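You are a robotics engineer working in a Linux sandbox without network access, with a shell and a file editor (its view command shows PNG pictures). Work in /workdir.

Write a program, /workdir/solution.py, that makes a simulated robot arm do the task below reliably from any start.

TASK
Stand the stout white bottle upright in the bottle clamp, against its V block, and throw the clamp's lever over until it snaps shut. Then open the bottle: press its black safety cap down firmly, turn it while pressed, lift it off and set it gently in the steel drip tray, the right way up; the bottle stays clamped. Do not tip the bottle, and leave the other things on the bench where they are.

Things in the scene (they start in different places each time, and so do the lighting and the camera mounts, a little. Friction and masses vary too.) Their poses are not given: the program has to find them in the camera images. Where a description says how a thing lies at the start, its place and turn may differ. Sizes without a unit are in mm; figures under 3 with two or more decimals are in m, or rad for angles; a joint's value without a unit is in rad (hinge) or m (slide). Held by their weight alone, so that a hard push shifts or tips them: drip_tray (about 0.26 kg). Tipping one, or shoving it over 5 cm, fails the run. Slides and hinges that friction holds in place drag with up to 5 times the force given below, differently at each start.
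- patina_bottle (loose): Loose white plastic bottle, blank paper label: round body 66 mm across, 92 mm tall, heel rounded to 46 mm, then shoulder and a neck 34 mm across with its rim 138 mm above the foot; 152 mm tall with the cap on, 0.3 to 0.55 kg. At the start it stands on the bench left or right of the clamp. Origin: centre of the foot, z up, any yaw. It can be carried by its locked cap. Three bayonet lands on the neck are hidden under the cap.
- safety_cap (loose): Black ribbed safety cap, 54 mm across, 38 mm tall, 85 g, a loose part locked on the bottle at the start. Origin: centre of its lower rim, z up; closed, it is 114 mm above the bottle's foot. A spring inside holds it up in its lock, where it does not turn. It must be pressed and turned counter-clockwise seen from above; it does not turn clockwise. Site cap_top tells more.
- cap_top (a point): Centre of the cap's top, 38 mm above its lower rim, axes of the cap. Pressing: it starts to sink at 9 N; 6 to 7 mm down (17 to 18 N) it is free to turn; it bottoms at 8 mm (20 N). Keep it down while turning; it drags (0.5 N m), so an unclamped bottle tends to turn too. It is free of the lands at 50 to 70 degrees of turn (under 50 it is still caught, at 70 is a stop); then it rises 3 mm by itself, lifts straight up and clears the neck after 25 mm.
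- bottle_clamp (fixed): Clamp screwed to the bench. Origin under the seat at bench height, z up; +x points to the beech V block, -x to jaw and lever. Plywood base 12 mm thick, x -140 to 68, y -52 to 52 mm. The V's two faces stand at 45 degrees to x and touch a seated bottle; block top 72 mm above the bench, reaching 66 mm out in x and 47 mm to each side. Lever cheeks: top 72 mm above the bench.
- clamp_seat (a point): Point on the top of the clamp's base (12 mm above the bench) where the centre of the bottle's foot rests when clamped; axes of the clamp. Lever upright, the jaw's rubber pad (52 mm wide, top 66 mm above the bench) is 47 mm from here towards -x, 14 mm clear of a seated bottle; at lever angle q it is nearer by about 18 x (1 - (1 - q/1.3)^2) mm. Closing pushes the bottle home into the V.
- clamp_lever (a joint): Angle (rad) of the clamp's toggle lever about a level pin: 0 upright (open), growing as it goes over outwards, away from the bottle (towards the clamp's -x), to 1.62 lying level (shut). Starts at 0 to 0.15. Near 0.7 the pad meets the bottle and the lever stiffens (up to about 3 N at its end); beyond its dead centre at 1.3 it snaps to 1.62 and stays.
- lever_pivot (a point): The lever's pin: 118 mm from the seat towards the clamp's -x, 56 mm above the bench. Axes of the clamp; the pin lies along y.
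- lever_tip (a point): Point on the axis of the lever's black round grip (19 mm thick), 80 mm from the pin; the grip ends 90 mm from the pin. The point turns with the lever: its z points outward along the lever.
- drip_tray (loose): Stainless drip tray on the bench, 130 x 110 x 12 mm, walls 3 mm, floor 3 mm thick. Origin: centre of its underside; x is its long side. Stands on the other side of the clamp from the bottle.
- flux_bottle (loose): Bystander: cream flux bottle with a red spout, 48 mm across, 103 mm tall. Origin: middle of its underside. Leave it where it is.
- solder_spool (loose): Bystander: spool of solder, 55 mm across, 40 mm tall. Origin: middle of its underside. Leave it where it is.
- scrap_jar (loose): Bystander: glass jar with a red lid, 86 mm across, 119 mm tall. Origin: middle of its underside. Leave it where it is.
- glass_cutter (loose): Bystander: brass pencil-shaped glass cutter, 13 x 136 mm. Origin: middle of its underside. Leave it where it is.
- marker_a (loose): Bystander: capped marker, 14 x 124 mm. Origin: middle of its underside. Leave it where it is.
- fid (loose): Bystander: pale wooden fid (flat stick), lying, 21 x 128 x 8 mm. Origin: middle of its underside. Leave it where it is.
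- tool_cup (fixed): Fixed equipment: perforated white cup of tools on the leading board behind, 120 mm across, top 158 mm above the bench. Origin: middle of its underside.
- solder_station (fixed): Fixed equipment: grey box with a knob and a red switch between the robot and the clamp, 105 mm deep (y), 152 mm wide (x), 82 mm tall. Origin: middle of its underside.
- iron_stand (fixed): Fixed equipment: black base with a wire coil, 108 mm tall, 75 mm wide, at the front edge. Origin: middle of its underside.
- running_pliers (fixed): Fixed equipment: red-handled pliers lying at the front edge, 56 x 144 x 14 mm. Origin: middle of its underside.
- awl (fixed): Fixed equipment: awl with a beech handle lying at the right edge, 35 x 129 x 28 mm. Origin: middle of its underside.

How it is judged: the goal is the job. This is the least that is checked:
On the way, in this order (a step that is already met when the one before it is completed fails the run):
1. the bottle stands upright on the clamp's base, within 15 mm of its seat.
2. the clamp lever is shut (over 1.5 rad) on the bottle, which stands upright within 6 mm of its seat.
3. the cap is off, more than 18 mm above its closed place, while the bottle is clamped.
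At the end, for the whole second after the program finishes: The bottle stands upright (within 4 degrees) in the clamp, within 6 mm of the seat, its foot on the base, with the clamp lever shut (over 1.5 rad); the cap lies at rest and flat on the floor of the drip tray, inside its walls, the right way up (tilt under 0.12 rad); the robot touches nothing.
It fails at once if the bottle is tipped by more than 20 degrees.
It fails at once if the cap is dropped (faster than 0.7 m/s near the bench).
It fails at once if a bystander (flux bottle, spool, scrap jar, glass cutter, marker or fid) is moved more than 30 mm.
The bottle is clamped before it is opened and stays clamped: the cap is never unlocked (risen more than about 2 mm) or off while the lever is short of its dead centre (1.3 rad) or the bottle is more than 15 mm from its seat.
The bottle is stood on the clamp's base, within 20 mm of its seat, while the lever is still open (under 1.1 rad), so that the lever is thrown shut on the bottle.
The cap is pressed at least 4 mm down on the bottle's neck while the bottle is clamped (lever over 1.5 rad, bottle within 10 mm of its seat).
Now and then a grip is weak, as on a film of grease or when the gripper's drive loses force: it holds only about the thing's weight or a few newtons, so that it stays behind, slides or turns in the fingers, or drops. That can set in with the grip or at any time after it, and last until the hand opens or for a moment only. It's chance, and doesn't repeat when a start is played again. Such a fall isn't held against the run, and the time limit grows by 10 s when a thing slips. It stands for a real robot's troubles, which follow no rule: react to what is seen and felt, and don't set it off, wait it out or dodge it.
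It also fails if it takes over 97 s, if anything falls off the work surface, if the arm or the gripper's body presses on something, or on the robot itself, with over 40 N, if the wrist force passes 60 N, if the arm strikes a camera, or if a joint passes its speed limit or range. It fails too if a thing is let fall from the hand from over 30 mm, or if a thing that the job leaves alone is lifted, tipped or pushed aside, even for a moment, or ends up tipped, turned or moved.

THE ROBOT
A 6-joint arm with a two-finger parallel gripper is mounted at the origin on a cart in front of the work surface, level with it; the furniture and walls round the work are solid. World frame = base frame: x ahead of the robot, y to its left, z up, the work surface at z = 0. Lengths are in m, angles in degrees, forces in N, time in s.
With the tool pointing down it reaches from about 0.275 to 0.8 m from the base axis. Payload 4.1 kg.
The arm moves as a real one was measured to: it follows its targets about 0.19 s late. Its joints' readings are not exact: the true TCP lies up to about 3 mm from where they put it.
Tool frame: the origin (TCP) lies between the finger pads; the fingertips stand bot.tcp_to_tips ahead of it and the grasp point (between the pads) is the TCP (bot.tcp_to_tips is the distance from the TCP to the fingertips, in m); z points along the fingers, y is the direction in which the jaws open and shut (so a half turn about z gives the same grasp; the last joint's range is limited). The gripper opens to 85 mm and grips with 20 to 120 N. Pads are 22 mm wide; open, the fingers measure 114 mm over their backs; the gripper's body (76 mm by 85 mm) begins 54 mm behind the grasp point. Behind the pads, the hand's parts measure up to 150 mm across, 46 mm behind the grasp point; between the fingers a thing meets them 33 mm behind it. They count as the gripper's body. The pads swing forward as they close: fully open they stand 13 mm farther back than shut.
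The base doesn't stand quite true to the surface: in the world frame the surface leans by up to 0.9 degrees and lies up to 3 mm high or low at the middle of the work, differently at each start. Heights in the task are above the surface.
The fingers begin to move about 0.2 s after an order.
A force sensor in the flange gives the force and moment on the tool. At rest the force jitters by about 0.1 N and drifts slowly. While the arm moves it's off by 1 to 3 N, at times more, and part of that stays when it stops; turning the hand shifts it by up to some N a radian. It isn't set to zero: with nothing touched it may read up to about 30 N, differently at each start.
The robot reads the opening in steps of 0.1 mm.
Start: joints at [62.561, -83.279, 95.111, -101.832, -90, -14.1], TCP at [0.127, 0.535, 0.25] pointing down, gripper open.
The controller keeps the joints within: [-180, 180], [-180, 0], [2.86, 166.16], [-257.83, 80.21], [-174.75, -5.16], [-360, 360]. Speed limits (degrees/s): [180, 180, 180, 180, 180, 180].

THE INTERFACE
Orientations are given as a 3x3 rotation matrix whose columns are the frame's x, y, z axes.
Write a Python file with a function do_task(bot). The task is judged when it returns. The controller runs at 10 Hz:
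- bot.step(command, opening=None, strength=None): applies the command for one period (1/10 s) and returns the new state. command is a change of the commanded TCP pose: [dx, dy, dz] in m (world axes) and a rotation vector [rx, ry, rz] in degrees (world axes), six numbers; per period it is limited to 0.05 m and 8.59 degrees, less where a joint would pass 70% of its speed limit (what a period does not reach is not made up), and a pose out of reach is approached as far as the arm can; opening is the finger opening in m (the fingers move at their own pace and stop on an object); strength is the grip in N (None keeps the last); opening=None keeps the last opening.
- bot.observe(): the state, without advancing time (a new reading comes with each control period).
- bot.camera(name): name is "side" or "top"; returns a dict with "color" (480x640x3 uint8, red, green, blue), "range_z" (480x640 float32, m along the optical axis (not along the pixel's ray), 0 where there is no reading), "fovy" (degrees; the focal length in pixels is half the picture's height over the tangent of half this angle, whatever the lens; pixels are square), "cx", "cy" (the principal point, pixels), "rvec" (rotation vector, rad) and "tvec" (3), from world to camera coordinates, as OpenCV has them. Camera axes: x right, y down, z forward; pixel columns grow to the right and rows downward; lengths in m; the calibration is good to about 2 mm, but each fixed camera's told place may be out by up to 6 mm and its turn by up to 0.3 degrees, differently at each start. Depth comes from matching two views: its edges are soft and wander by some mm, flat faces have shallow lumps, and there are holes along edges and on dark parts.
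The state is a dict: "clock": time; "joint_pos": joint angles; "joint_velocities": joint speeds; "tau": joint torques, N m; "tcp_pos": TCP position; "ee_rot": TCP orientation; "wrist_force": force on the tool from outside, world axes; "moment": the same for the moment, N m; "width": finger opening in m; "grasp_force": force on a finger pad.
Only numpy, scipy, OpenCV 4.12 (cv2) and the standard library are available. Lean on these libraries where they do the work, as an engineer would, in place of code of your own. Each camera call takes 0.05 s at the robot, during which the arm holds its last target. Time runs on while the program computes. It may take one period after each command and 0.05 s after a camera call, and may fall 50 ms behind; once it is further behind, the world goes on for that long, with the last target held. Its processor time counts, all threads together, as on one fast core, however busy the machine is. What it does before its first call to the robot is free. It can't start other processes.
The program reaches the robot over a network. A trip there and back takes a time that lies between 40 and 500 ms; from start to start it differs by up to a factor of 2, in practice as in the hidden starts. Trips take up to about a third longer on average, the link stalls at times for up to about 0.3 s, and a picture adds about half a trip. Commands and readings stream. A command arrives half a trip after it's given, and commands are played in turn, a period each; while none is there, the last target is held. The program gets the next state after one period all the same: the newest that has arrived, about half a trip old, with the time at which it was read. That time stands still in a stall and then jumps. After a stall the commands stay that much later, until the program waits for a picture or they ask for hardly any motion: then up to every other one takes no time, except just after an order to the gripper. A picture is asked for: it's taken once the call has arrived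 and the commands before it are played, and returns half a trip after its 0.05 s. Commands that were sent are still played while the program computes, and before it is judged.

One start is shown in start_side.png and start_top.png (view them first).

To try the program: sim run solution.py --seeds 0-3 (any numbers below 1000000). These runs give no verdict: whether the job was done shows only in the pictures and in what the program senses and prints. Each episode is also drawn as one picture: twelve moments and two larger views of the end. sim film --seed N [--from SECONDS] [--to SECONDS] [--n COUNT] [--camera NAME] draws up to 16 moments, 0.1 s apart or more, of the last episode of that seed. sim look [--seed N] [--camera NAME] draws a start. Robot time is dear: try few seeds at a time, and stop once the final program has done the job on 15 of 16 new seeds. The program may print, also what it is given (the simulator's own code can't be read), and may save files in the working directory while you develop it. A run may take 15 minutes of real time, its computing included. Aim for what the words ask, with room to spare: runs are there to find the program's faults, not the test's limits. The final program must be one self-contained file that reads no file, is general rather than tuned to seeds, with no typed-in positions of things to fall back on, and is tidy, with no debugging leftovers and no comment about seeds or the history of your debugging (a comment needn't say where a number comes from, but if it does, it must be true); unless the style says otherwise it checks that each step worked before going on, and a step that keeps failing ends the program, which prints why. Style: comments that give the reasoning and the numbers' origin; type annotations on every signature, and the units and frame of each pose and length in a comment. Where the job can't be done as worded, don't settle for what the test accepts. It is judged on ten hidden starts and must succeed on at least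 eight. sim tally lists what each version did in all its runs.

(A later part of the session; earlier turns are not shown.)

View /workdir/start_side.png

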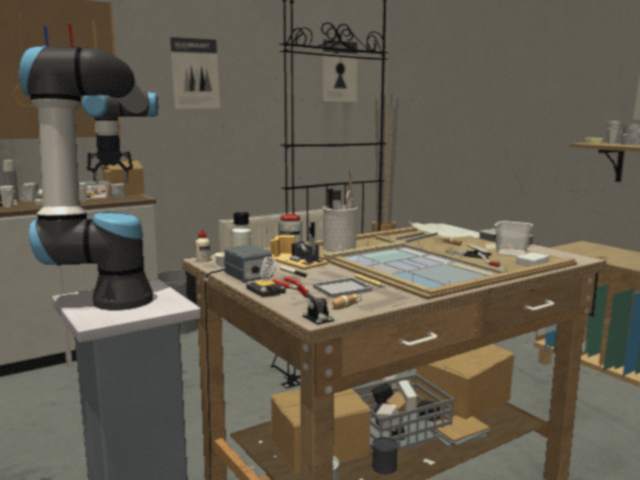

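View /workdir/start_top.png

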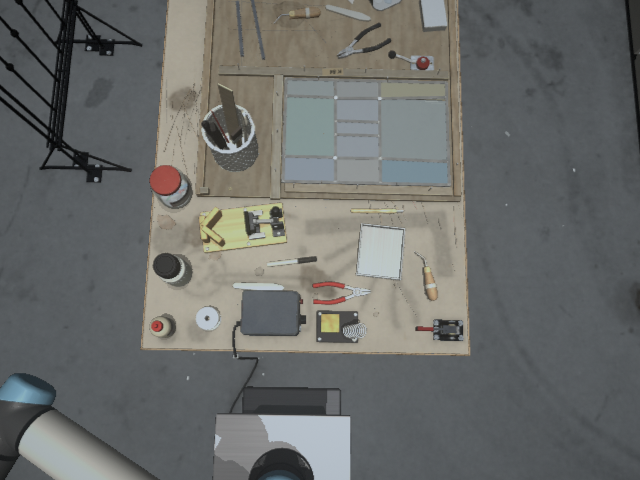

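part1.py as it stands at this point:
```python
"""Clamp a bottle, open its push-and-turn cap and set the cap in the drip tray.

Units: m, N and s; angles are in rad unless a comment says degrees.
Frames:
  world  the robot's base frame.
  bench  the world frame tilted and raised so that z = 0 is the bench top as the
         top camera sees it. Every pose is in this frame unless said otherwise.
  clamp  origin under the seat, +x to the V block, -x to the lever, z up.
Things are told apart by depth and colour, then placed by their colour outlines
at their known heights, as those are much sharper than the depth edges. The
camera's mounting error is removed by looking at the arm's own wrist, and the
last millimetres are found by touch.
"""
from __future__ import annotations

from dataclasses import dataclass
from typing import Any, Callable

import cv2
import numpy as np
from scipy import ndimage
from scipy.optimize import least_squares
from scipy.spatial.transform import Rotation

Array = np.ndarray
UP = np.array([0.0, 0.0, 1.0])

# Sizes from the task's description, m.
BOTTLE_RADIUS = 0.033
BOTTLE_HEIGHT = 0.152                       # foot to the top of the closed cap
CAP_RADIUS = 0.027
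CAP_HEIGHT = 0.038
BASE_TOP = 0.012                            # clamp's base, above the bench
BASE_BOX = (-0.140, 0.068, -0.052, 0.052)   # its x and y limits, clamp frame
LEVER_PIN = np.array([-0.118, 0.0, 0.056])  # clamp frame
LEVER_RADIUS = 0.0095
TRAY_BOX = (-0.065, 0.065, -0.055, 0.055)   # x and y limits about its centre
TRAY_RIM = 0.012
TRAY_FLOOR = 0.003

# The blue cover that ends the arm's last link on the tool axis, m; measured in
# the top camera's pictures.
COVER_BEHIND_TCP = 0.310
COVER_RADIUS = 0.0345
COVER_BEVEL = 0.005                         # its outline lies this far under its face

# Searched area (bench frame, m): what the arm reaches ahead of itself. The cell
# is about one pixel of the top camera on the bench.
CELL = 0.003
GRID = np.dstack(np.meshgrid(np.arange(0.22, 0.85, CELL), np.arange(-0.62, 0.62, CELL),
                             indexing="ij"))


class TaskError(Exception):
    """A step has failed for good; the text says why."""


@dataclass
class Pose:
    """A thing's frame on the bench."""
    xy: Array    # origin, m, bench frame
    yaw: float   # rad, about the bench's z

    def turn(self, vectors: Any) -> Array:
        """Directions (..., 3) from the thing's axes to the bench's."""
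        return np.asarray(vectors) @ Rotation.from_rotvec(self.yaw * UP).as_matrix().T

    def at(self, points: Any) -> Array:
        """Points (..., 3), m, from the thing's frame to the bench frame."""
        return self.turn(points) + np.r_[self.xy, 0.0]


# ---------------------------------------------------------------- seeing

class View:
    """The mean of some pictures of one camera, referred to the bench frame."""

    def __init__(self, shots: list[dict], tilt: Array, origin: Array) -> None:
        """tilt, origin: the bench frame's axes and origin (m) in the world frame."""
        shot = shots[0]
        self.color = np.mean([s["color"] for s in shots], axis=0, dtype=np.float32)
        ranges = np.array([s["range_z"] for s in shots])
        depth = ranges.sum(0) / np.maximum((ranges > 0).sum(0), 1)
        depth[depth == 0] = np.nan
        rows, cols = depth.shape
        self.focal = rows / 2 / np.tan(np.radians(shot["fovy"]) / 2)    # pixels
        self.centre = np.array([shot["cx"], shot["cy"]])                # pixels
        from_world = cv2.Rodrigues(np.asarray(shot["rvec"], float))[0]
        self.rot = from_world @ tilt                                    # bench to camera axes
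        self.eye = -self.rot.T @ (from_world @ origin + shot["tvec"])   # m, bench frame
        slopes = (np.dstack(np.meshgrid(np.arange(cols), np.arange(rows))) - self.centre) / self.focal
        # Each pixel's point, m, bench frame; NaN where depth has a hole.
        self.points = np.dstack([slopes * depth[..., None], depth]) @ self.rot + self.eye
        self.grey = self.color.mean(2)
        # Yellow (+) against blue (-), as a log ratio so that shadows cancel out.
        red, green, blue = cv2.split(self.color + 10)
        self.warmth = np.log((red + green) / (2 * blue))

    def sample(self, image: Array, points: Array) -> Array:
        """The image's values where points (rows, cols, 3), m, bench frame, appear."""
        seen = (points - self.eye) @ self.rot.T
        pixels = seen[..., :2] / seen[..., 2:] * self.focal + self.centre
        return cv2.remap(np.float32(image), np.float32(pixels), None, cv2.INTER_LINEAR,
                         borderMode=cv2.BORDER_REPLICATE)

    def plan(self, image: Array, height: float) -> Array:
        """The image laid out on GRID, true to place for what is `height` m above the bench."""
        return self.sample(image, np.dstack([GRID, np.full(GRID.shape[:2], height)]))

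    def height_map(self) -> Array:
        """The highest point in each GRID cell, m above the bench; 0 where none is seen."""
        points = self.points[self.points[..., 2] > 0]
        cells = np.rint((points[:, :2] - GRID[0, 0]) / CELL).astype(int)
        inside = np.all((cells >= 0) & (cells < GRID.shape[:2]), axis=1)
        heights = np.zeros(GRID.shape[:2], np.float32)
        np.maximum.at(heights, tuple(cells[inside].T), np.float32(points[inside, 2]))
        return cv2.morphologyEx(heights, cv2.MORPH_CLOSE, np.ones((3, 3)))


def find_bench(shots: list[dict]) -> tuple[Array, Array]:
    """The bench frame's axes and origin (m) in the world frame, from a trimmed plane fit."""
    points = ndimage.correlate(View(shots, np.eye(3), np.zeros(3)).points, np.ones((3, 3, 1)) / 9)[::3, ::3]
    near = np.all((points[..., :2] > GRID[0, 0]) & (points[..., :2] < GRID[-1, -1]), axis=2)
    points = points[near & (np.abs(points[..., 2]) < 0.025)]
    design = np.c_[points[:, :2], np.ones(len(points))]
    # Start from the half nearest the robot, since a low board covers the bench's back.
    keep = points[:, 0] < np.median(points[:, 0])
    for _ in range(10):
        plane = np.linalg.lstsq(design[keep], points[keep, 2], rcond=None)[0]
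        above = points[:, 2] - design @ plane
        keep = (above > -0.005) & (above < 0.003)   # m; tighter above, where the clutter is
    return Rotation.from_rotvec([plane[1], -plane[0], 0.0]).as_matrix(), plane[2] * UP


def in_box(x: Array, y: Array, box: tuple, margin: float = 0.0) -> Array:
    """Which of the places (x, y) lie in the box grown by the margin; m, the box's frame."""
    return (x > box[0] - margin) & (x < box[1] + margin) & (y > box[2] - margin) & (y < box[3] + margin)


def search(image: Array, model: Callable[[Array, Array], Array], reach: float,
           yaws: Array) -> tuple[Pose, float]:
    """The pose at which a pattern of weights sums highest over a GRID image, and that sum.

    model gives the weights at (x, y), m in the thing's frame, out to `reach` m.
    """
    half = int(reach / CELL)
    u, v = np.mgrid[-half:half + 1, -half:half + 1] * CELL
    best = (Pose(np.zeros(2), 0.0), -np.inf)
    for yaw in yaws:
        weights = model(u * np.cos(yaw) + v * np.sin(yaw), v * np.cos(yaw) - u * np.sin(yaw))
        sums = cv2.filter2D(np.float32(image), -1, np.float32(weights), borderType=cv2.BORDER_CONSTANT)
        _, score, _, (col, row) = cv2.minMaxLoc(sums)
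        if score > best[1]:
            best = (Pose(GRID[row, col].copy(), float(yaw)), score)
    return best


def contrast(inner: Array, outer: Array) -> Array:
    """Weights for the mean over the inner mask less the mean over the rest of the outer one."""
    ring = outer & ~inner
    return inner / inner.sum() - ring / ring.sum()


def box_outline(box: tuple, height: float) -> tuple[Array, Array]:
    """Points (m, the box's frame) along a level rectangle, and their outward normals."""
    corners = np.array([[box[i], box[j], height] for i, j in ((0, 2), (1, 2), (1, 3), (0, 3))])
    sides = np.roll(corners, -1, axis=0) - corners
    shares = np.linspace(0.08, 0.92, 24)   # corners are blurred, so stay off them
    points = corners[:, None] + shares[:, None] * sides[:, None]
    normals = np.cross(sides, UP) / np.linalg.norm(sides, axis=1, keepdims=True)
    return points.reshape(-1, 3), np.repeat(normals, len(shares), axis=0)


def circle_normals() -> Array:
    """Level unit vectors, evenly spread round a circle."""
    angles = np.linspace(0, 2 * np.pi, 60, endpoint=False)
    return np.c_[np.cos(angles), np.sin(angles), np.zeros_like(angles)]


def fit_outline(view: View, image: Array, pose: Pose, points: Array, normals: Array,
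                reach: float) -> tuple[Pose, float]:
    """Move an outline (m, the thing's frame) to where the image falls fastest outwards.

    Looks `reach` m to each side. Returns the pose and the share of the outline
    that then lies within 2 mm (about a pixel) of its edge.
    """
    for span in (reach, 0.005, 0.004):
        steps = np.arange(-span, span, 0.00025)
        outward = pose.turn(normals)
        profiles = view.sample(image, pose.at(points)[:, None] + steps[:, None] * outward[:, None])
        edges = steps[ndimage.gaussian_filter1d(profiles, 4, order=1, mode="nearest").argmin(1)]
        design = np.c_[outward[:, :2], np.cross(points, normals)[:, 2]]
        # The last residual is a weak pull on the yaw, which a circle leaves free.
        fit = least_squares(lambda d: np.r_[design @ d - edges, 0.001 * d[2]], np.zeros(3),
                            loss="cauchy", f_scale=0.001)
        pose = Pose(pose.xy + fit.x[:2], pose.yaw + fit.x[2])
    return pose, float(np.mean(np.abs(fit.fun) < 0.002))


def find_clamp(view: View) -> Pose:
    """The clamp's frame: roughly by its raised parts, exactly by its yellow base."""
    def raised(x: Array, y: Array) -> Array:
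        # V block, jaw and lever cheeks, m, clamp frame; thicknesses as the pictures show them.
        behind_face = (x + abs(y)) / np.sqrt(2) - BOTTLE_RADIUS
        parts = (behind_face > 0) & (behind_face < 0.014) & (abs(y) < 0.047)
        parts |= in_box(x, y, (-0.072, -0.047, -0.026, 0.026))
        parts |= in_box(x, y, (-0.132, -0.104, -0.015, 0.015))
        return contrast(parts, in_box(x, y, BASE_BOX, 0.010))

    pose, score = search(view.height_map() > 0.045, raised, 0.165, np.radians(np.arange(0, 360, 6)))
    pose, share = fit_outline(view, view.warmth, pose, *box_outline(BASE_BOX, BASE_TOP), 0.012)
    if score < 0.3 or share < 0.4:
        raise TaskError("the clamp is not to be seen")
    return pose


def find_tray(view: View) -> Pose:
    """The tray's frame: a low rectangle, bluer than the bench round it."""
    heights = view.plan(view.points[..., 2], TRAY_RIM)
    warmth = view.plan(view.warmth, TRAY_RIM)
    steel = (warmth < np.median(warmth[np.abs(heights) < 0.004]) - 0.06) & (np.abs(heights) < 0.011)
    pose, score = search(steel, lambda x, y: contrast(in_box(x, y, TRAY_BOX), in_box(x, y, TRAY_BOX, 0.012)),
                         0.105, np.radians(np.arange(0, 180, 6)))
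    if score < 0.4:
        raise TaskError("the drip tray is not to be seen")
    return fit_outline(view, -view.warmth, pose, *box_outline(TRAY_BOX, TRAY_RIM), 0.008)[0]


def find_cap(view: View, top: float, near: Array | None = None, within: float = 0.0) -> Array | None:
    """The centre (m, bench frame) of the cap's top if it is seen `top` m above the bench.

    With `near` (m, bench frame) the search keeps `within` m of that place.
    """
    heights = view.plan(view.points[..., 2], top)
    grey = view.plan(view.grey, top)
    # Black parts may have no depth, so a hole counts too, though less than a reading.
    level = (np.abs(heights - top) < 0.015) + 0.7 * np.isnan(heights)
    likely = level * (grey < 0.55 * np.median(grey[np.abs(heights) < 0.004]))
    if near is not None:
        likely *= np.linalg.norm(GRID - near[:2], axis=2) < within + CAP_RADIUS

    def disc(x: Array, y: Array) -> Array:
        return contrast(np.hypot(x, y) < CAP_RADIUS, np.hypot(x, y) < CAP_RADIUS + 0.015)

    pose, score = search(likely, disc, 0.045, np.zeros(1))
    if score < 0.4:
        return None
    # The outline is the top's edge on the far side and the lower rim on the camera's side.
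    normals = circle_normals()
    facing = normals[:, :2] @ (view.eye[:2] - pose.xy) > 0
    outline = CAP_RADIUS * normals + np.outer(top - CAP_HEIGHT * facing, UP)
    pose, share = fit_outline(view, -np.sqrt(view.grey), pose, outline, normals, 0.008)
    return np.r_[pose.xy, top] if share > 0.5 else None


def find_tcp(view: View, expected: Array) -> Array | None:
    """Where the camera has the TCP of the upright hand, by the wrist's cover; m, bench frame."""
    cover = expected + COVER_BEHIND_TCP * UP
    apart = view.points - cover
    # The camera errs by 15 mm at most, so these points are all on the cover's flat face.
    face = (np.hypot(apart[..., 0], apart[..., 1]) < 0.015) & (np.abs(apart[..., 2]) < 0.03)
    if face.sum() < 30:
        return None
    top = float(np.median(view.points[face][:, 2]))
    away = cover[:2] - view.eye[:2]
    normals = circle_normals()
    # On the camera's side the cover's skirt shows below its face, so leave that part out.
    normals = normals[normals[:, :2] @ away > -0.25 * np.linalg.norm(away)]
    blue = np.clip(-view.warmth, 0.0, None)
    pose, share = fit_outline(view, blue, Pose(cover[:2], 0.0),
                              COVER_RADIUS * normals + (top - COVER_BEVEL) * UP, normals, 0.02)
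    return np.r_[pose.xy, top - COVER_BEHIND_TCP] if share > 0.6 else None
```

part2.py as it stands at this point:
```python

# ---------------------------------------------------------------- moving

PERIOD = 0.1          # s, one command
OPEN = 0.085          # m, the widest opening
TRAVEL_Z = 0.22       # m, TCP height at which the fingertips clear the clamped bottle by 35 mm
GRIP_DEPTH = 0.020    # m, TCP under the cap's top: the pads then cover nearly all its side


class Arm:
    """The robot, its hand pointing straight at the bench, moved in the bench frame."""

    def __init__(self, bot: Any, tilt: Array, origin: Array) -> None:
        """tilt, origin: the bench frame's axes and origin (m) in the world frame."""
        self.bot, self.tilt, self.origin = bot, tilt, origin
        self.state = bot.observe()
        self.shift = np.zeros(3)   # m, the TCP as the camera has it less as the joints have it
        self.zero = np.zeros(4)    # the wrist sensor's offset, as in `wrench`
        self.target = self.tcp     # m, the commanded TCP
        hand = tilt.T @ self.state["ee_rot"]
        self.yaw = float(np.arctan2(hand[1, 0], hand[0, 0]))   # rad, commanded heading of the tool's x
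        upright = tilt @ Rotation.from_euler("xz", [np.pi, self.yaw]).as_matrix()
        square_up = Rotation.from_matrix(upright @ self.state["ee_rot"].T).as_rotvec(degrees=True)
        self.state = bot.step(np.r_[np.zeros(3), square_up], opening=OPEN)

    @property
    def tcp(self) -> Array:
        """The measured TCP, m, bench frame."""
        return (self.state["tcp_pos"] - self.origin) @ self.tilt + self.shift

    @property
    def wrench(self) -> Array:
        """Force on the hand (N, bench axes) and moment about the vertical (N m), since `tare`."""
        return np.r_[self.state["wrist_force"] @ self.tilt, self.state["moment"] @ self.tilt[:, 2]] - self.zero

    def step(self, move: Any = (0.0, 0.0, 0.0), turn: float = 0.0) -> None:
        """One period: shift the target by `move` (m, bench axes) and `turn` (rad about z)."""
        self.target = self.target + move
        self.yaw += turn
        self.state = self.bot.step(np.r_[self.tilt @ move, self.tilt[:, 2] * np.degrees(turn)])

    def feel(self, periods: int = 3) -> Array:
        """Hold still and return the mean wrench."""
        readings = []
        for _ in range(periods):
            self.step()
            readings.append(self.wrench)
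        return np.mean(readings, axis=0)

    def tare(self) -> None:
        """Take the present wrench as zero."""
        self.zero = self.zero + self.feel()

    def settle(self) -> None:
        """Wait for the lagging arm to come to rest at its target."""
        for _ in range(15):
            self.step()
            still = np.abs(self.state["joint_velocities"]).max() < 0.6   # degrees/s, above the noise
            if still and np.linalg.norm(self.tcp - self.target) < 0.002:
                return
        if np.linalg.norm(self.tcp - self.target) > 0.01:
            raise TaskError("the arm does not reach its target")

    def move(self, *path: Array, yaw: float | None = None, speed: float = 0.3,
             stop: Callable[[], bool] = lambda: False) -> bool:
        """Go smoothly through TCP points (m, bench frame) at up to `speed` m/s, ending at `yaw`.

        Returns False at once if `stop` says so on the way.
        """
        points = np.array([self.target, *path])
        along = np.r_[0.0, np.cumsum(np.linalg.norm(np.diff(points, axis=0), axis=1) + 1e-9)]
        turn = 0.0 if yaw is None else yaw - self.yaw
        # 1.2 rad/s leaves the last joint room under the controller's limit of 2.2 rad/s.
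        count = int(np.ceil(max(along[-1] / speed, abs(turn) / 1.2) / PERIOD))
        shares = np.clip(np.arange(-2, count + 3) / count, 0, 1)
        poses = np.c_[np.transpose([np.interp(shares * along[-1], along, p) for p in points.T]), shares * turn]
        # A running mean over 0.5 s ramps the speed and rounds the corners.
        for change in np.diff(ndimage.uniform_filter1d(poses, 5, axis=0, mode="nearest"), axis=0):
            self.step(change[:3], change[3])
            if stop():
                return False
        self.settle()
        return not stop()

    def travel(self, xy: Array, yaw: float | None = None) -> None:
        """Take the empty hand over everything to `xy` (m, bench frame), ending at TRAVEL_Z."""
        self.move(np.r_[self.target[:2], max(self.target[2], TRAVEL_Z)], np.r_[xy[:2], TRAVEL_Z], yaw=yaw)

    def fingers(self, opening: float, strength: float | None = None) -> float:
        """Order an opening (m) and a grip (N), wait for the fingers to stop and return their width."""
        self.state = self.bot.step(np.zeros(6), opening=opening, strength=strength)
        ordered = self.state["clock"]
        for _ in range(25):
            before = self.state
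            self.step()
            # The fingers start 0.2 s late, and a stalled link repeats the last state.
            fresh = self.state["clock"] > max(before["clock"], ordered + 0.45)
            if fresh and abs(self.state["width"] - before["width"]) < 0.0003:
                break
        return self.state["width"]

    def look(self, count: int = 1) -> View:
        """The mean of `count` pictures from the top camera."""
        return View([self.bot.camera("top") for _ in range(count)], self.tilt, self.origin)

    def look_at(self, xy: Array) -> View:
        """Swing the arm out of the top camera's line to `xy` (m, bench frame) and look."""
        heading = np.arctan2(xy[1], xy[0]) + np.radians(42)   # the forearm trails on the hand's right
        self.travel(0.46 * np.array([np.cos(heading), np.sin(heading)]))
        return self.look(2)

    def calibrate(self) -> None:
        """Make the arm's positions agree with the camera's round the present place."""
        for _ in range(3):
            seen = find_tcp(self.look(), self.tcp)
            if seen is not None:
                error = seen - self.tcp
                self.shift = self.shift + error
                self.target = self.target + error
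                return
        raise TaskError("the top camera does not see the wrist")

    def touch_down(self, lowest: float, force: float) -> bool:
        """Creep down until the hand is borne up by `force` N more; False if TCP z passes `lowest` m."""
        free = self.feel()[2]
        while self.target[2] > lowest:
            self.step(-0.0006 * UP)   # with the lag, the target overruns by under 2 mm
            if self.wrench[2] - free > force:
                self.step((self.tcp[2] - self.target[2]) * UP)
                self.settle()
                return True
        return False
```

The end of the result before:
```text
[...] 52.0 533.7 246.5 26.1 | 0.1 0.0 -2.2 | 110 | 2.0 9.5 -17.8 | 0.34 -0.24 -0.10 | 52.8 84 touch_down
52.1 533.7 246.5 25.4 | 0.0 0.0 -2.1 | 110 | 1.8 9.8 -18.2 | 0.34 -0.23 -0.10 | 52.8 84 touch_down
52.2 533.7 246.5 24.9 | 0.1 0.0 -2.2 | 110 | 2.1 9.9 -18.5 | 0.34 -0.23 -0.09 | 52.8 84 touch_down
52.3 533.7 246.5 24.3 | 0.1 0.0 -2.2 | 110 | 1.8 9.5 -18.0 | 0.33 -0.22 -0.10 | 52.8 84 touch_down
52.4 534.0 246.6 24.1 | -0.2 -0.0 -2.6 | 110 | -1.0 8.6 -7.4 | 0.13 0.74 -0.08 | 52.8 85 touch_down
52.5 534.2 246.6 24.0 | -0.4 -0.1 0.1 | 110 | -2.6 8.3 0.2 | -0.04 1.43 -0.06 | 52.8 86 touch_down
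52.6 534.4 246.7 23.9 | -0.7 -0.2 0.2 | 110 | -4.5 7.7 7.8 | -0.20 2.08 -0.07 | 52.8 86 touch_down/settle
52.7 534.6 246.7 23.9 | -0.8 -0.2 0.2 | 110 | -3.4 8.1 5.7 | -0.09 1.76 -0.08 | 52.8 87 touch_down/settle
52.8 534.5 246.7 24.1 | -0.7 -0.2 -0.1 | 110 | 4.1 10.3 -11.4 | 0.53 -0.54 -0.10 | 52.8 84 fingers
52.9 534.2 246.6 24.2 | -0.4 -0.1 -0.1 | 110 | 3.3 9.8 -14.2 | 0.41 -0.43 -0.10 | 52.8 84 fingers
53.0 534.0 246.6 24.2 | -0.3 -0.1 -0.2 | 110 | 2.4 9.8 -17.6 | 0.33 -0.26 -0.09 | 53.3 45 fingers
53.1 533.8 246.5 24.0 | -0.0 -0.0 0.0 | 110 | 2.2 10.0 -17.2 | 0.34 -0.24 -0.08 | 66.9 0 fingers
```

```bash
cd /workdir; python3 - <<'E'
s=open('part1.py').read()
s+='''
def find_hang(view: View, tcp: Array) -> float | None:
    """How far (m) the held cap's lower rim is under the TCP (m, bench frame), from the side view.

    It is measured from the top edge of the black gripper, so the camera's error cancels.
    """
    towards = (view.eye - tcp) * [1, 1, 0]
    towards /= np.linalg.norm(towards)

    def edge(radius: float, low: float, high: float, sign: int) -> tuple[float, float]:
        # Height over the TCP (m) and slope (per mm) of the sharpest step in log brightness.
        heights = np.arange(low, high, 0.001)
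        across = np.outer(np.linspace(-0.006, 0.006, 5), np.cross(towards, UP))
        strip = view.sample(view.grey, tcp + radius * towards + heights[:, None, None] * UP + across)
        slope = sign * ndimage.gaussian_filter1d(np.log(strip.mean(1) + 10), 2, order=1, mode="nearest")
        return heights[slope.argmax()], slope.max()

    collar, collar_slope = edge(GRIPPER_RADIUS, GRIPPER_TOP - 0.025, GRIPPER_TOP + 0.025, 1)
    error = collar - GRIPPER_TOP
    rim, rim_slope = edge(CAP_RADIUS, error - 0.060, error - 0.005, -1)
    return error - rim if min(collar_slope, rim_slope) > 0.04 else None


def lever_is_shut(view: View, clamp: Pose) -> bool:
    """Whether the lever's black grip lies level, out beyond the clamp's base."""
    def along(side: float) -> Array:
        return clamp.at([[LEVER_PIN + [-r, side, 0.0] for r in np.linspace(0.060, 0.082, 8)]])

    beside = max(np.median(view.sample(view.grey, along(side))) for side in (-0.02, 0.02))
    dark = np.median(view.sample(view.grey, along(0.0))) < 0.75 * beside
    # Shut, the grip's top is 62 mm high; short of the dead centre it is over 84 mm.
    return bool(dark and np.mean(view.sample(view.points[..., 2], along(0.0)) > 0.076) < 0.5)

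'''
s=s.replace('''
# Searched area''','''GRIPPER_TOP = 0.152                         # its black body ends this far behind the TCP (side view)
GRIPPER_RADIUS = 0.038

# Searched area''')
open('part1.py','w').write(s)
s=open('part2.py').read()
s=s[:s.index('    def touch_down')]+'''    def holds_cap(self) -> bool:
        """Whether the fingers stand at the cap's width."""
        return abs(self.state["width"] - 2 * CAP_RADIUS) < 0.006

    def give(self, force: Array) -> Array:
        """One period's move (m) that yields to a force (N), both in bench axes."""
        return np.clip(COMPLIANCE * force, -0.0005, 0.0005)

    def halt(self) -> None:
        """Take back what the lagging arm has not yet done of its commands."""
        for move in [(self.tcp - self.target) / 2] * 2:
            self.step(move)
        self.settle()

    def touch_down(self, lowest: float, force: float) -> bool:
        """Creep down until the hand is borne up by `force` N more; False if TCP z passes `lowest` m."""
        free = self.feel()[2]
        while self.target[2] > lowest:
            self.step(-CREEP * UP)
            if self.wrench[2] - free > force:
                self.step(3 * CREEP * UP)   # the three periods by which the readings lag
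                self.feel(3)
                return True
        return False

'''
s=s.replace('''GRIP_DEPTH = 0.020    # m, TCP under the cap's top: the pads then cover nearly all its side
''','''# Hard contacts measure about 15 N/mm, and a command shows in the readings 3 to 4 periods later.
CREEP = 0.0003        # m per period, so a touch overruns by 1 mm or 15 N at most
COMPLIANCE = 1.1e-5   # m per period and N: a loop gain of 1/6, stable with that lag
''')
open('part2.py','w').write(s)
E
cat > part3.py <<'E'

# ---------------------------------------------------------------- the job

TRIES = 4
GRIP = 80.0                # N: ample for a 20 N press and 0.5 N m by friction alone
GRIP_DEPTH = 0.018         # m, TCP under the cap's top: the pads then cover nearly all its side
PRESS = 23.0               # N: the cap bottoms at 20 N and the sensor errs by up to 3 N
CAP_STROKE = 0.008         # m
CAP_TURN = np.radians(63)  # well past 50 degrees and short of the stop at 70


def grip_cap(arm: Arm, top: Array, yaw: float | None = None) -> bool:
    """From above, close on the cap whose top is at `top` (m, bench frame); tares the empty hand."""
    arm.calibrate()
    # Line up while the fingertips are still above the cap.
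    arm.move(top + 0.025 * UP, yaw=yaw, speed=0.15)
    arm.tare()
    if not arm.move(top - GRIP_DEPTH * UP, speed=0.07, stop=lambda: arm.wrench[2] > 8):
        arm.halt()
        return False
    arm.fingers(0.0, GRIP)
    return arm.holds_cap()


def plan_carry(view: View, clamp: Pose, start: Array, goal: Array) -> tuple[Array, float]:
    """A via point (xy) and the lowest safe height of the bottle's foot from start to goal (xy).

    All in m, bench frame. The route goes round tall things such as the upright lever.
    """
    heights = view.height_map()
    things = np.c_[GRID[heights > 0.05], heights[heights > 0.05]]
    # Leave out the bottle, and the false points that depth strews over what it hides.
    hidden = (start - view.eye[:2]) * BOTTLE_HEIGHT / (view.eye[2] - BOTTLE_HEIGHT)
    things = things[cdist(things[:, :2], np.linspace(start, start + hidden, 6)).min(1) > BOTTLE_RADIUS + 0.012]
    # Depth may miss the thin black lever (146 mm high) and round off the V block (72 mm).
    things = np.r_[things, clamp.at([[-0.109, 0, 0.146], [-0.140, 0, 0.146], [0, 0, 0.072]])]
    side = np.cross(np.r_[goal - start, 0.0], UP)[:2] / np.linalg.norm(goal - start)
    routes = []
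    for share in (0.3, 0.5, 0.7):
        for offset in np.arange(-0.14, 0.141, 0.02):
            via = start + share * (goal - start) + offset * side
            gaps = cdist(things[:, :2], np.r_[np.linspace(start, via, 12), np.linspace(via, goal, 12)]).min(1)
            # The bottle keeps 20 mm round it; the hand, 110 mm over its foot, needs 90 mm from the axis.
            foot = 0.012 + max(things[gaps < BOTTLE_RADIUS + 0.02, 2].max(), things[gaps < 0.09, 2].max() - 0.11)
            routes.append((foot + 0.15 * abs(offset), via, foot))
    return min(routes, key=lambda route: route[0])[1:]


def roomy_yaw(view: View, spot: Array, yaw: float) -> float:
    """The heading (rad) nearest `yaw` that leaves the hand room low over `spot` (xy, m, bench frame)."""
    things = GRID[view.height_map() > 0.055] - spot

    def merit(turn: float) -> float:
        cos, sin = np.cos(yaw + turn), np.sin(yaw + turn)
        # The hand measures 76 mm across the jaws' line and 150 mm along it.
        outside = np.clip(np.abs(things @ [[cos, -sin], [sin, cos]]) - [GRIPPER_RADIUS, 0.075], 0, None)
        return min(np.linalg.norm(outside, axis=1).min(), 0.03) - 0.002 * abs(turn)

    return yaw + max(np.radians(np.arange(-90, 91, 10)), key=merit)


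def measure_hang(arm: Arm, expected: float) -> float:
    """How far (m) the held cap's rim is under the TCP: `expected`, unless it is seen to have slid."""
    hang = find_hang(View([arm.bot.camera("side")], arm.tilt, arm.origin), arm.tcp)
    print("hang", hang, expected)  #DBG
    if hang is None or hang < expected + 0.003:   # m, one pixel of the side camera
        return expected
    print(f"The cap has slid {1000 * (hang - expected):.0f} mm in the fingers.")
    return hang


def set_down(arm: Arm, level: float, force: float) -> None:
    """Lower the held thing, due to land at TCP height `level` (m), until `force` N is felt; let go."""
    free = arm.wrench[2]

    def upset() -> bool:
        return arm.wrench[2] - free > 5 or not arm.holds_cap()

    for above, speed in ((0.030, 0.15), (0.004, 0.03)):   # m, m/s
        if arm.target[2] > level + above and not arm.move(np.r_[arm.target[:2], level + above],
                                                          speed=speed, stop=upset):
            arm.halt()
            break
    else:
        r = arm.touch_down(level - 0.006, force)
        print("touch", r, arm.tcp[2] - level)  #DBG
    arm.fingers(2 * CAP_RADIUS + 0.014)   # no wider, to stay inside the tray's walls


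def carry_bottle(arm: Arm, view: View, clamp: Pose, cap: Array) -> bool:
    """One try at carrying the bottle, its cap's top at `cap` (m, bench frame), into the clamp."""
    # 6 mm short of the seat the bottle has most room between the V and the open jaw.
    goal = clamp.at([-0.006, 0.0, 0.0])[:2]
    via, foot = plan_carry(view, clamp, cap[:2], goal)
    print("route", cap, via, goal, foot)  #DBG
    arm.travel(cap, clamp.yaw, OPEN)
    if not grip_cap(arm, cap):
        arm.fingers(OPEN)
        return False
    start = arm.target
    arm.move(start + 0.010 * UP, speed=0.04)
    weight = -arm.feel()[2]
    print("weight", weight, arm.state["grasp_force"], arm.shift)  #DBG
    # The lightest bottle weighs 3 N; a weak grip leaves it standing.
    if weight < 2.0 or arm.state["grasp_force"] < GRIP / 2:
        arm.fingers(OPEN) if not arm.holds_cap() else set_down(arm, start[2], 2.0)
        return False
    height = foot + BOTTLE_HEIGHT - GRIP_DEPTH
    # The rise goes 20 mm higher than needed, which the rounded corner takes off again.
    path = [np.r_[start[:2], height + 0.02], np.r_[via, height], np.r_[goal, height]]
    if not arm.move(*path, speed=0.16, stop=lambda: not arm.holds_cap()):
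        arm.settle()
        return False
    arm.calibrate()
    hang = measure_hang(arm, CAP_HEIGHT - GRIP_DEPTH)
    arm.move(np.r_[goal, arm.target[2]])
    set_down(arm, BASE_TOP + BOTTLE_HEIGHT - CAP_HEIGHT + hang, 2.0)
    return True


def find_bottle(view: View, clamp: Pose) -> tuple[Array, bool]:
    """The top of the closed bottle (m, bench frame) and whether it stands in the clamp."""
    cap = find_cap(view, BASE_TOP + BOTTLE_HEIGHT, clamp.xy, 0.02)
    if cap is not None and np.linalg.norm(cap[:2] - clamp.xy) < 0.013:
        return cap, True
    cap = find_cap(view, BOTTLE_HEIGHT)
    if cap is None:
        raise TaskError("no upright bottle is to be seen")
    return cap, False


def stand_bottle(arm: Arm, view: View, clamp: Pose) -> None:
    """Stand the bottle in the open clamp, and see that it is there."""
    cap, _ = find_bottle(view, clamp)
    for _ in range(TRIES):
        carried = carry_bottle(arm, view, clamp, cap)
        view = arm.look_at(clamp.xy if carried else max(clamp.xy, cap[:2], key=lambda xy: xy[1]))
        cap, in_clamp = find_bottle(view, clamp)
        print("stood", cap[:2] - clamp.xy)  #DBG
        if in_clamp:
            return
        print("The bottle has not reached the clamp; gripping it afresh.")
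    raise TaskError("the bottle could not be stood in the clamp")


def shut_lever(arm: Arm, clamp: Pose) -> Array:
    """Push the lever over with the shut fingers; returns the clamped cap's top (m, bench frame)."""
    def pushing(angle: float) -> Array:
        # The TCP (m, bench frame) that lays the fingertips' leading edge, half a pad's
        # width from the axis, on the back of the grip 72 mm from the pin.
        along = np.array([-np.sin(angle), 0.0, np.cos(angle)])
        back = np.array([np.cos(angle), 0.0, np.sin(angle)])
        return clamp.at(LEVER_PIN + 0.072 * along + LEVER_RADIUS * back + [0.011, 0.0, arm.bot.tcp_to_tips])

    def jammed() -> bool:
        return np.linalg.norm(arm.wrench[:3]) > 25   # N; five times the lever's 3 N is still normal

    for _ in range(TRIES):
        start = pushing(-0.18)   # 13 mm behind the upright lever and 45 mm from the bottle
        arm.travel(start, clamp.yaw, 0.0)
        arm.move(start, speed=0.15)
        arm.tare()
        if arm.move(*map(pushing, np.linspace(-0.1, 1.5, 17)), speed=0.05, stop=jammed):
            # Past its dead centre it snaps shut; follow it in case friction holds it back.
            r = arm.touch_down(pushing(1.62)[2], 3.0)
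            print("lever", r, arm.tcp[2])  #DBG
        else:
            arm.halt()
        view = arm.look_at(clamp.xy)
        cap, in_clamp = find_bottle(view, clamp)
        print("clamped", cap[:2] - clamp.xy)  #DBG
        if not in_clamp:
            raise TaskError("the bottle has left the clamp")
        if lever_is_shut(view, clamp):
            return cap
        print("The lever is not shut; pushing it again.")
    raise TaskError("the lever does not shut")


def press_and_turn(arm: Arm, turned_zero: Array) -> bool:
    """Press the gripped cap home and turn it, yielding sideways; False if the fingers slide.

    turned_zero is the wrist sensor's offset at the end of the turn.
    """
    lowest = arm.target[2] - CAP_STROKE - 0.005
    while arm.wrench[2] < PRESS - 3:   # the lag makes up the rest
        if arm.target[2] < lowest:
            return False
        arm.step(np.r_[arm.give(arm.wrench[:2]), -0.0004])
    for _ in range(6):
        arm.step(arm.give(arm.wrench[:3] - PRESS * UP))
    periods = 25
    for zero in np.linspace(arm.zero, turned_zero, periods):
        arm.zero = zero
        arm.step(arm.give(arm.wrench[:3] - PRESS * UP), CAP_TURN / periods)
        if arm.wrench[3] < -1.5:   # N m, three times the drag: this is the cap's stop
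            arm.step(turn=-3 * CAP_TURN / periods)
            break
    for _ in range(4):
        arm.step(arm.give(arm.wrench[:3] - PRESS * UP))
    print("turned", arm.wrench, arm.tcp[2] - lowest - 0.013)  #DBG
    return arm.wrench[2] > PRESS / 2


def ease_off(arm: Arm) -> bool:
    """Let the pressed cap rise past its closed place; False if the lands still hold it."""
    for _ in range(round((CAP_STROKE + 0.007) / 0.0005)):
        arm.step(np.r_[arm.give(arm.wrench[:2]), 0.0005])
        if arm.wrench[2] < -5:   # N: more than the cap's weight and the sensor's error
            arm.halt()
            return False
    return True


def take_cap_off(arm: Arm, clamp: Pose, cap: Array) -> float:
    """Open the bottle, its cap's top at `cap` (m, bench frame); returns the rim's depth (m) under the TCP."""
    for _ in range(TRIES):
        # Arrive at the turn's last heading, to learn the sensor's offset there.
        arm.travel(cap, clamp.yaw, OPEN)
        arm.tare()
        turned_zero = arm.zero
        if grip_cap(arm, cap, clamp.yaw - CAP_TURN) and press_and_turn(arm, turned_zero):
            hang = arm.tcp[2] - (cap[2] - CAP_STROKE - CAP_HEIGHT)
            if ease_off(arm):
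                # The cap clears the neck after 25 mm; go 20 mm further.
                arm.move(arm.target + 0.040 * UP, speed=0.05)
                if arm.holds_cap():
                    return hang
        print("The cap has not come off; gripping it afresh.")
        arm.fingers(OPEN)
    raise TaskError("the cap does not come off")


def lay_cap_in_tray(arm: Arm, view: View, tray: Pose, hang: float) -> None:
    """Set the held cap, its rim `hang` m under the TCP, in the tray, and see that it lies there."""
    for _ in range(TRIES):
        yaw = roomy_yaw(view, tray.xy, arm.yaw)
        if arm.move(np.r_[tray.xy, arm.target[2]], yaw=yaw, stop=lambda: not arm.holds_cap()):
            arm.calibrate()
            set_down(arm, TRAY_FLOOR + measure_hang(arm, hang), 1.5)
        seen = arm.look_at(max(tray.xy, arm.tcp[:2], key=lambda xy: xy[1]))
        cap = find_cap(seen, TRAY_FLOOR + CAP_HEIGHT, tray.xy, 0.06)
        print("laid", cap, tray.xy)  #DBG
        if cap is not None and np.linalg.norm(cap[:2] - tray.xy) < 0.02:
            return
        raise TaskError("cap lost")
    raise TaskError("the cap could not be laid in the tray")


def do_task(bot: Any) -> None:
    """Do the whole job; if a step keeps failing, stop and print why."""
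    try:
        shots = [bot.camera("top") for _ in range(3)]
        bench = find_bench(shots)
        view = View(shots, *bench)
        clamp, tray = find_clamp(view), find_tray(view)
        arm = Arm(bot, *bench)
        stand_bottle(arm, view, clamp)
        cap = shut_lever(arm, clamp)
        hang = take_cap_off(arm, clamp, cap)
        lay_cap_in_tray(arm, view, tray, hang)
        print("Done: the bottle is clamped and open, and its cap is in the tray.")
    except TaskError as error:
        print(f"Stopped: {error}.")
E
python3 - <<'E'
s=open('/workdir/part1.py').read().replace("from scipy.spatial.transform","from scipy.spatial.distance import cdist\nfrom scipy.spatial.transform");open('/workdir/part1.py','w').write(s)
s=open('/workdir/part2.py').read()
a=s.index('    def travel');b=s.index('    def fingers')
s=s[:a]+'''    def travel(self, xy: Array, yaw: float | None = None, opening: float | None = None) -> None:
        """Take the empty hand over everything to `xy` (m, bench frame) at TRAVEL_Z.

        The fingers go to `opening` (m) as it sets off.
        """
        self.state = self.bot.step(np.zeros(6), opening=opening)
        # Rising 20 mm higher first keeps the rounded corner above what was just let go of.
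        rise = [np.r_[self.target[:2], TRAVEL_Z + 0.02]] if self.target[2] < TRAVEL_Z - 0.01 else []
        self.move(*rise, np.r_[xy[:2], TRAVEL_Z], yaw=yaw)

'''+s[b:]
open('/workdir/part2.py','w').write(s)
E
cat part1.py part2.py part3.py wrap.py > dev.py; sim run dev.py --seeds 1-4
```

```text
seed 1: ran (68.24 s, 0.56 s of it while the program computed)
  peaks (forces smoothed over 0.04 s; joint_speed as a share of its limit): {'wrist_N': 32.21, 'joint_speed': 0.35}
  printed:
    route [ 0.5616 -0.336   0.152 ] [ 0.5115 -0.1152] [ 0.5757 -0.0245] 0.08609574091434478
    weight 6.001133483239891 84.48203545063734 [-0.0042  0.0058 -0.0047]
    hang 0.019999999999999962 0.02
    touch True 0.00203939546106105
    stood [ 0.0007 -0.0058]
    lever True 0.08511545602694134
    clamped [0.0003 0.0004]
    turned [-0.3767  0.4341 23.4986 -0.1739] -0.007675998252919135
    hang 0.01799999999999996 0.020324001747080878
    touch True -0.0003206528719317675
    laid [0.492  0.2489 0.041 ] [0.4903 0.2492]
    Done: the bottle is clamped and open, and its cap is in the tray.
    logs/8758f4e0.pkl
seed 2: ran (70.58 s, 0.58 s of it while the program computed)
  peaks (forces smoothed over 0.04 s; joint_speed as a share of its limit): {'wrist_N': 27.06, 'joint_speed': 0.35}
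  printed:
    route [ 0.4266 -0.263   0.152 ] [ 0.4459 -0.0626] [0.5417 0.1144] 0.0992032567858696
    weight 4.345748779649775 84.17175449430943 [0.0019 0.0028 0.0078]
    hang 0.01899999999999996 0.02
    touch True 0.00045498359240458974
    stood [ 0.0037 -0.0053]
    lever False 0.08185317668028398
    clamped [ 0.0034 -0.0024]
    turned [-6.9802  2.8772 24.497  -0.2308] -0.006787618845163617
    hang 0.01799999999999996 0.02121238115483645
    touch True 0.00015223336982487026
    laid [0.5563 0.2737 0.041 ] [0.5523 0.2777]
    Done: the bottle is clamped and open, and its cap is in the tray.
    logs/94ecf1f0.pkl
seed 3: ran (79.66 s, 0.62 s of it while the program computed)
  peaks (forces smoothed over 0.04 s; joint_speed as a share of its limit): {'wrist_N': 22.7, 'joint_speed': 0.35}
  printed:
    route [ 0.4715 -0.387   0.152 ] [ 0.4586 -0.0759] [0.5647 0.0326] 0.08527227294445038
    weight 5.298492673731548 84.1411576140672 [-0.0006 -0.0015  0.0058]
    hang 0.019999999999999962 0.02
    touch True 0.002848732078843369
    stood [ 0.0002 -0.0063]
    lever True 0.08189919132054611
    clamped [ 0.0008 -0.0014]
    The cap has not come off; gripping it afresh.
    turned [-1.2715  1.9474 22.7597 -0.1522] -0.007315639099047243
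    hang 0.01699999999999996 0.02068436090095277
    touch True -0.0011626265114607313
    laid [0.4807 0.2498 0.041 ] [0.4787 0.2541]
    Done: the bottle is clamped and open, and its cap is in the tray.
    logs/680f22f0.pkl
seed 4: ran (69.02 s, 0.51 s of it while the program computed)
  peaks (forces smoothed over 0.04 s; joint_speed as a share of its limit): {'wrist_N': 33.79, 'joint_speed': 0.35}
  printed:
    route [ 0.5608 -0.2762  0.152 ] [ 0.63   -0.0605] [0.574  0.0356] 0.08728005540370941
    weight 5.453353597311633 84.31091666221619 [-0.0063  0.0015 -0.0058]
    hang 0.01799999999999996 0.02
    touch True 0.0006663748176591322
    stood [-0.     -0.0058]
    lever True 0.08357432940211665
    clamped [ 0.0008 -0.0003]
    turned [ 1.6223  0.5191 23.5546 -0.1545] -0.007066717745238331
    hang 0.019999999999999962 0.02093328225476168
    touch True -3.591208828017389e-05
    laid [0.4863 0.2665 0.041 ] [0.4845 0.2682]
    Done: the bottle is clamped and open, and its cap is in the tray.
    logs/21dc1a90.pkl
seed 1 drawn, picture: /workdir/pics/film_18_1.png
seed 2 drawn, picture: /workdir/pics/film_18_2.png
seed 3 drawn, picture: /workdir/pics/film_18_3.png
seed 4 drawn, picture: /workdir/pics/film_18_4.png
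4 run
```

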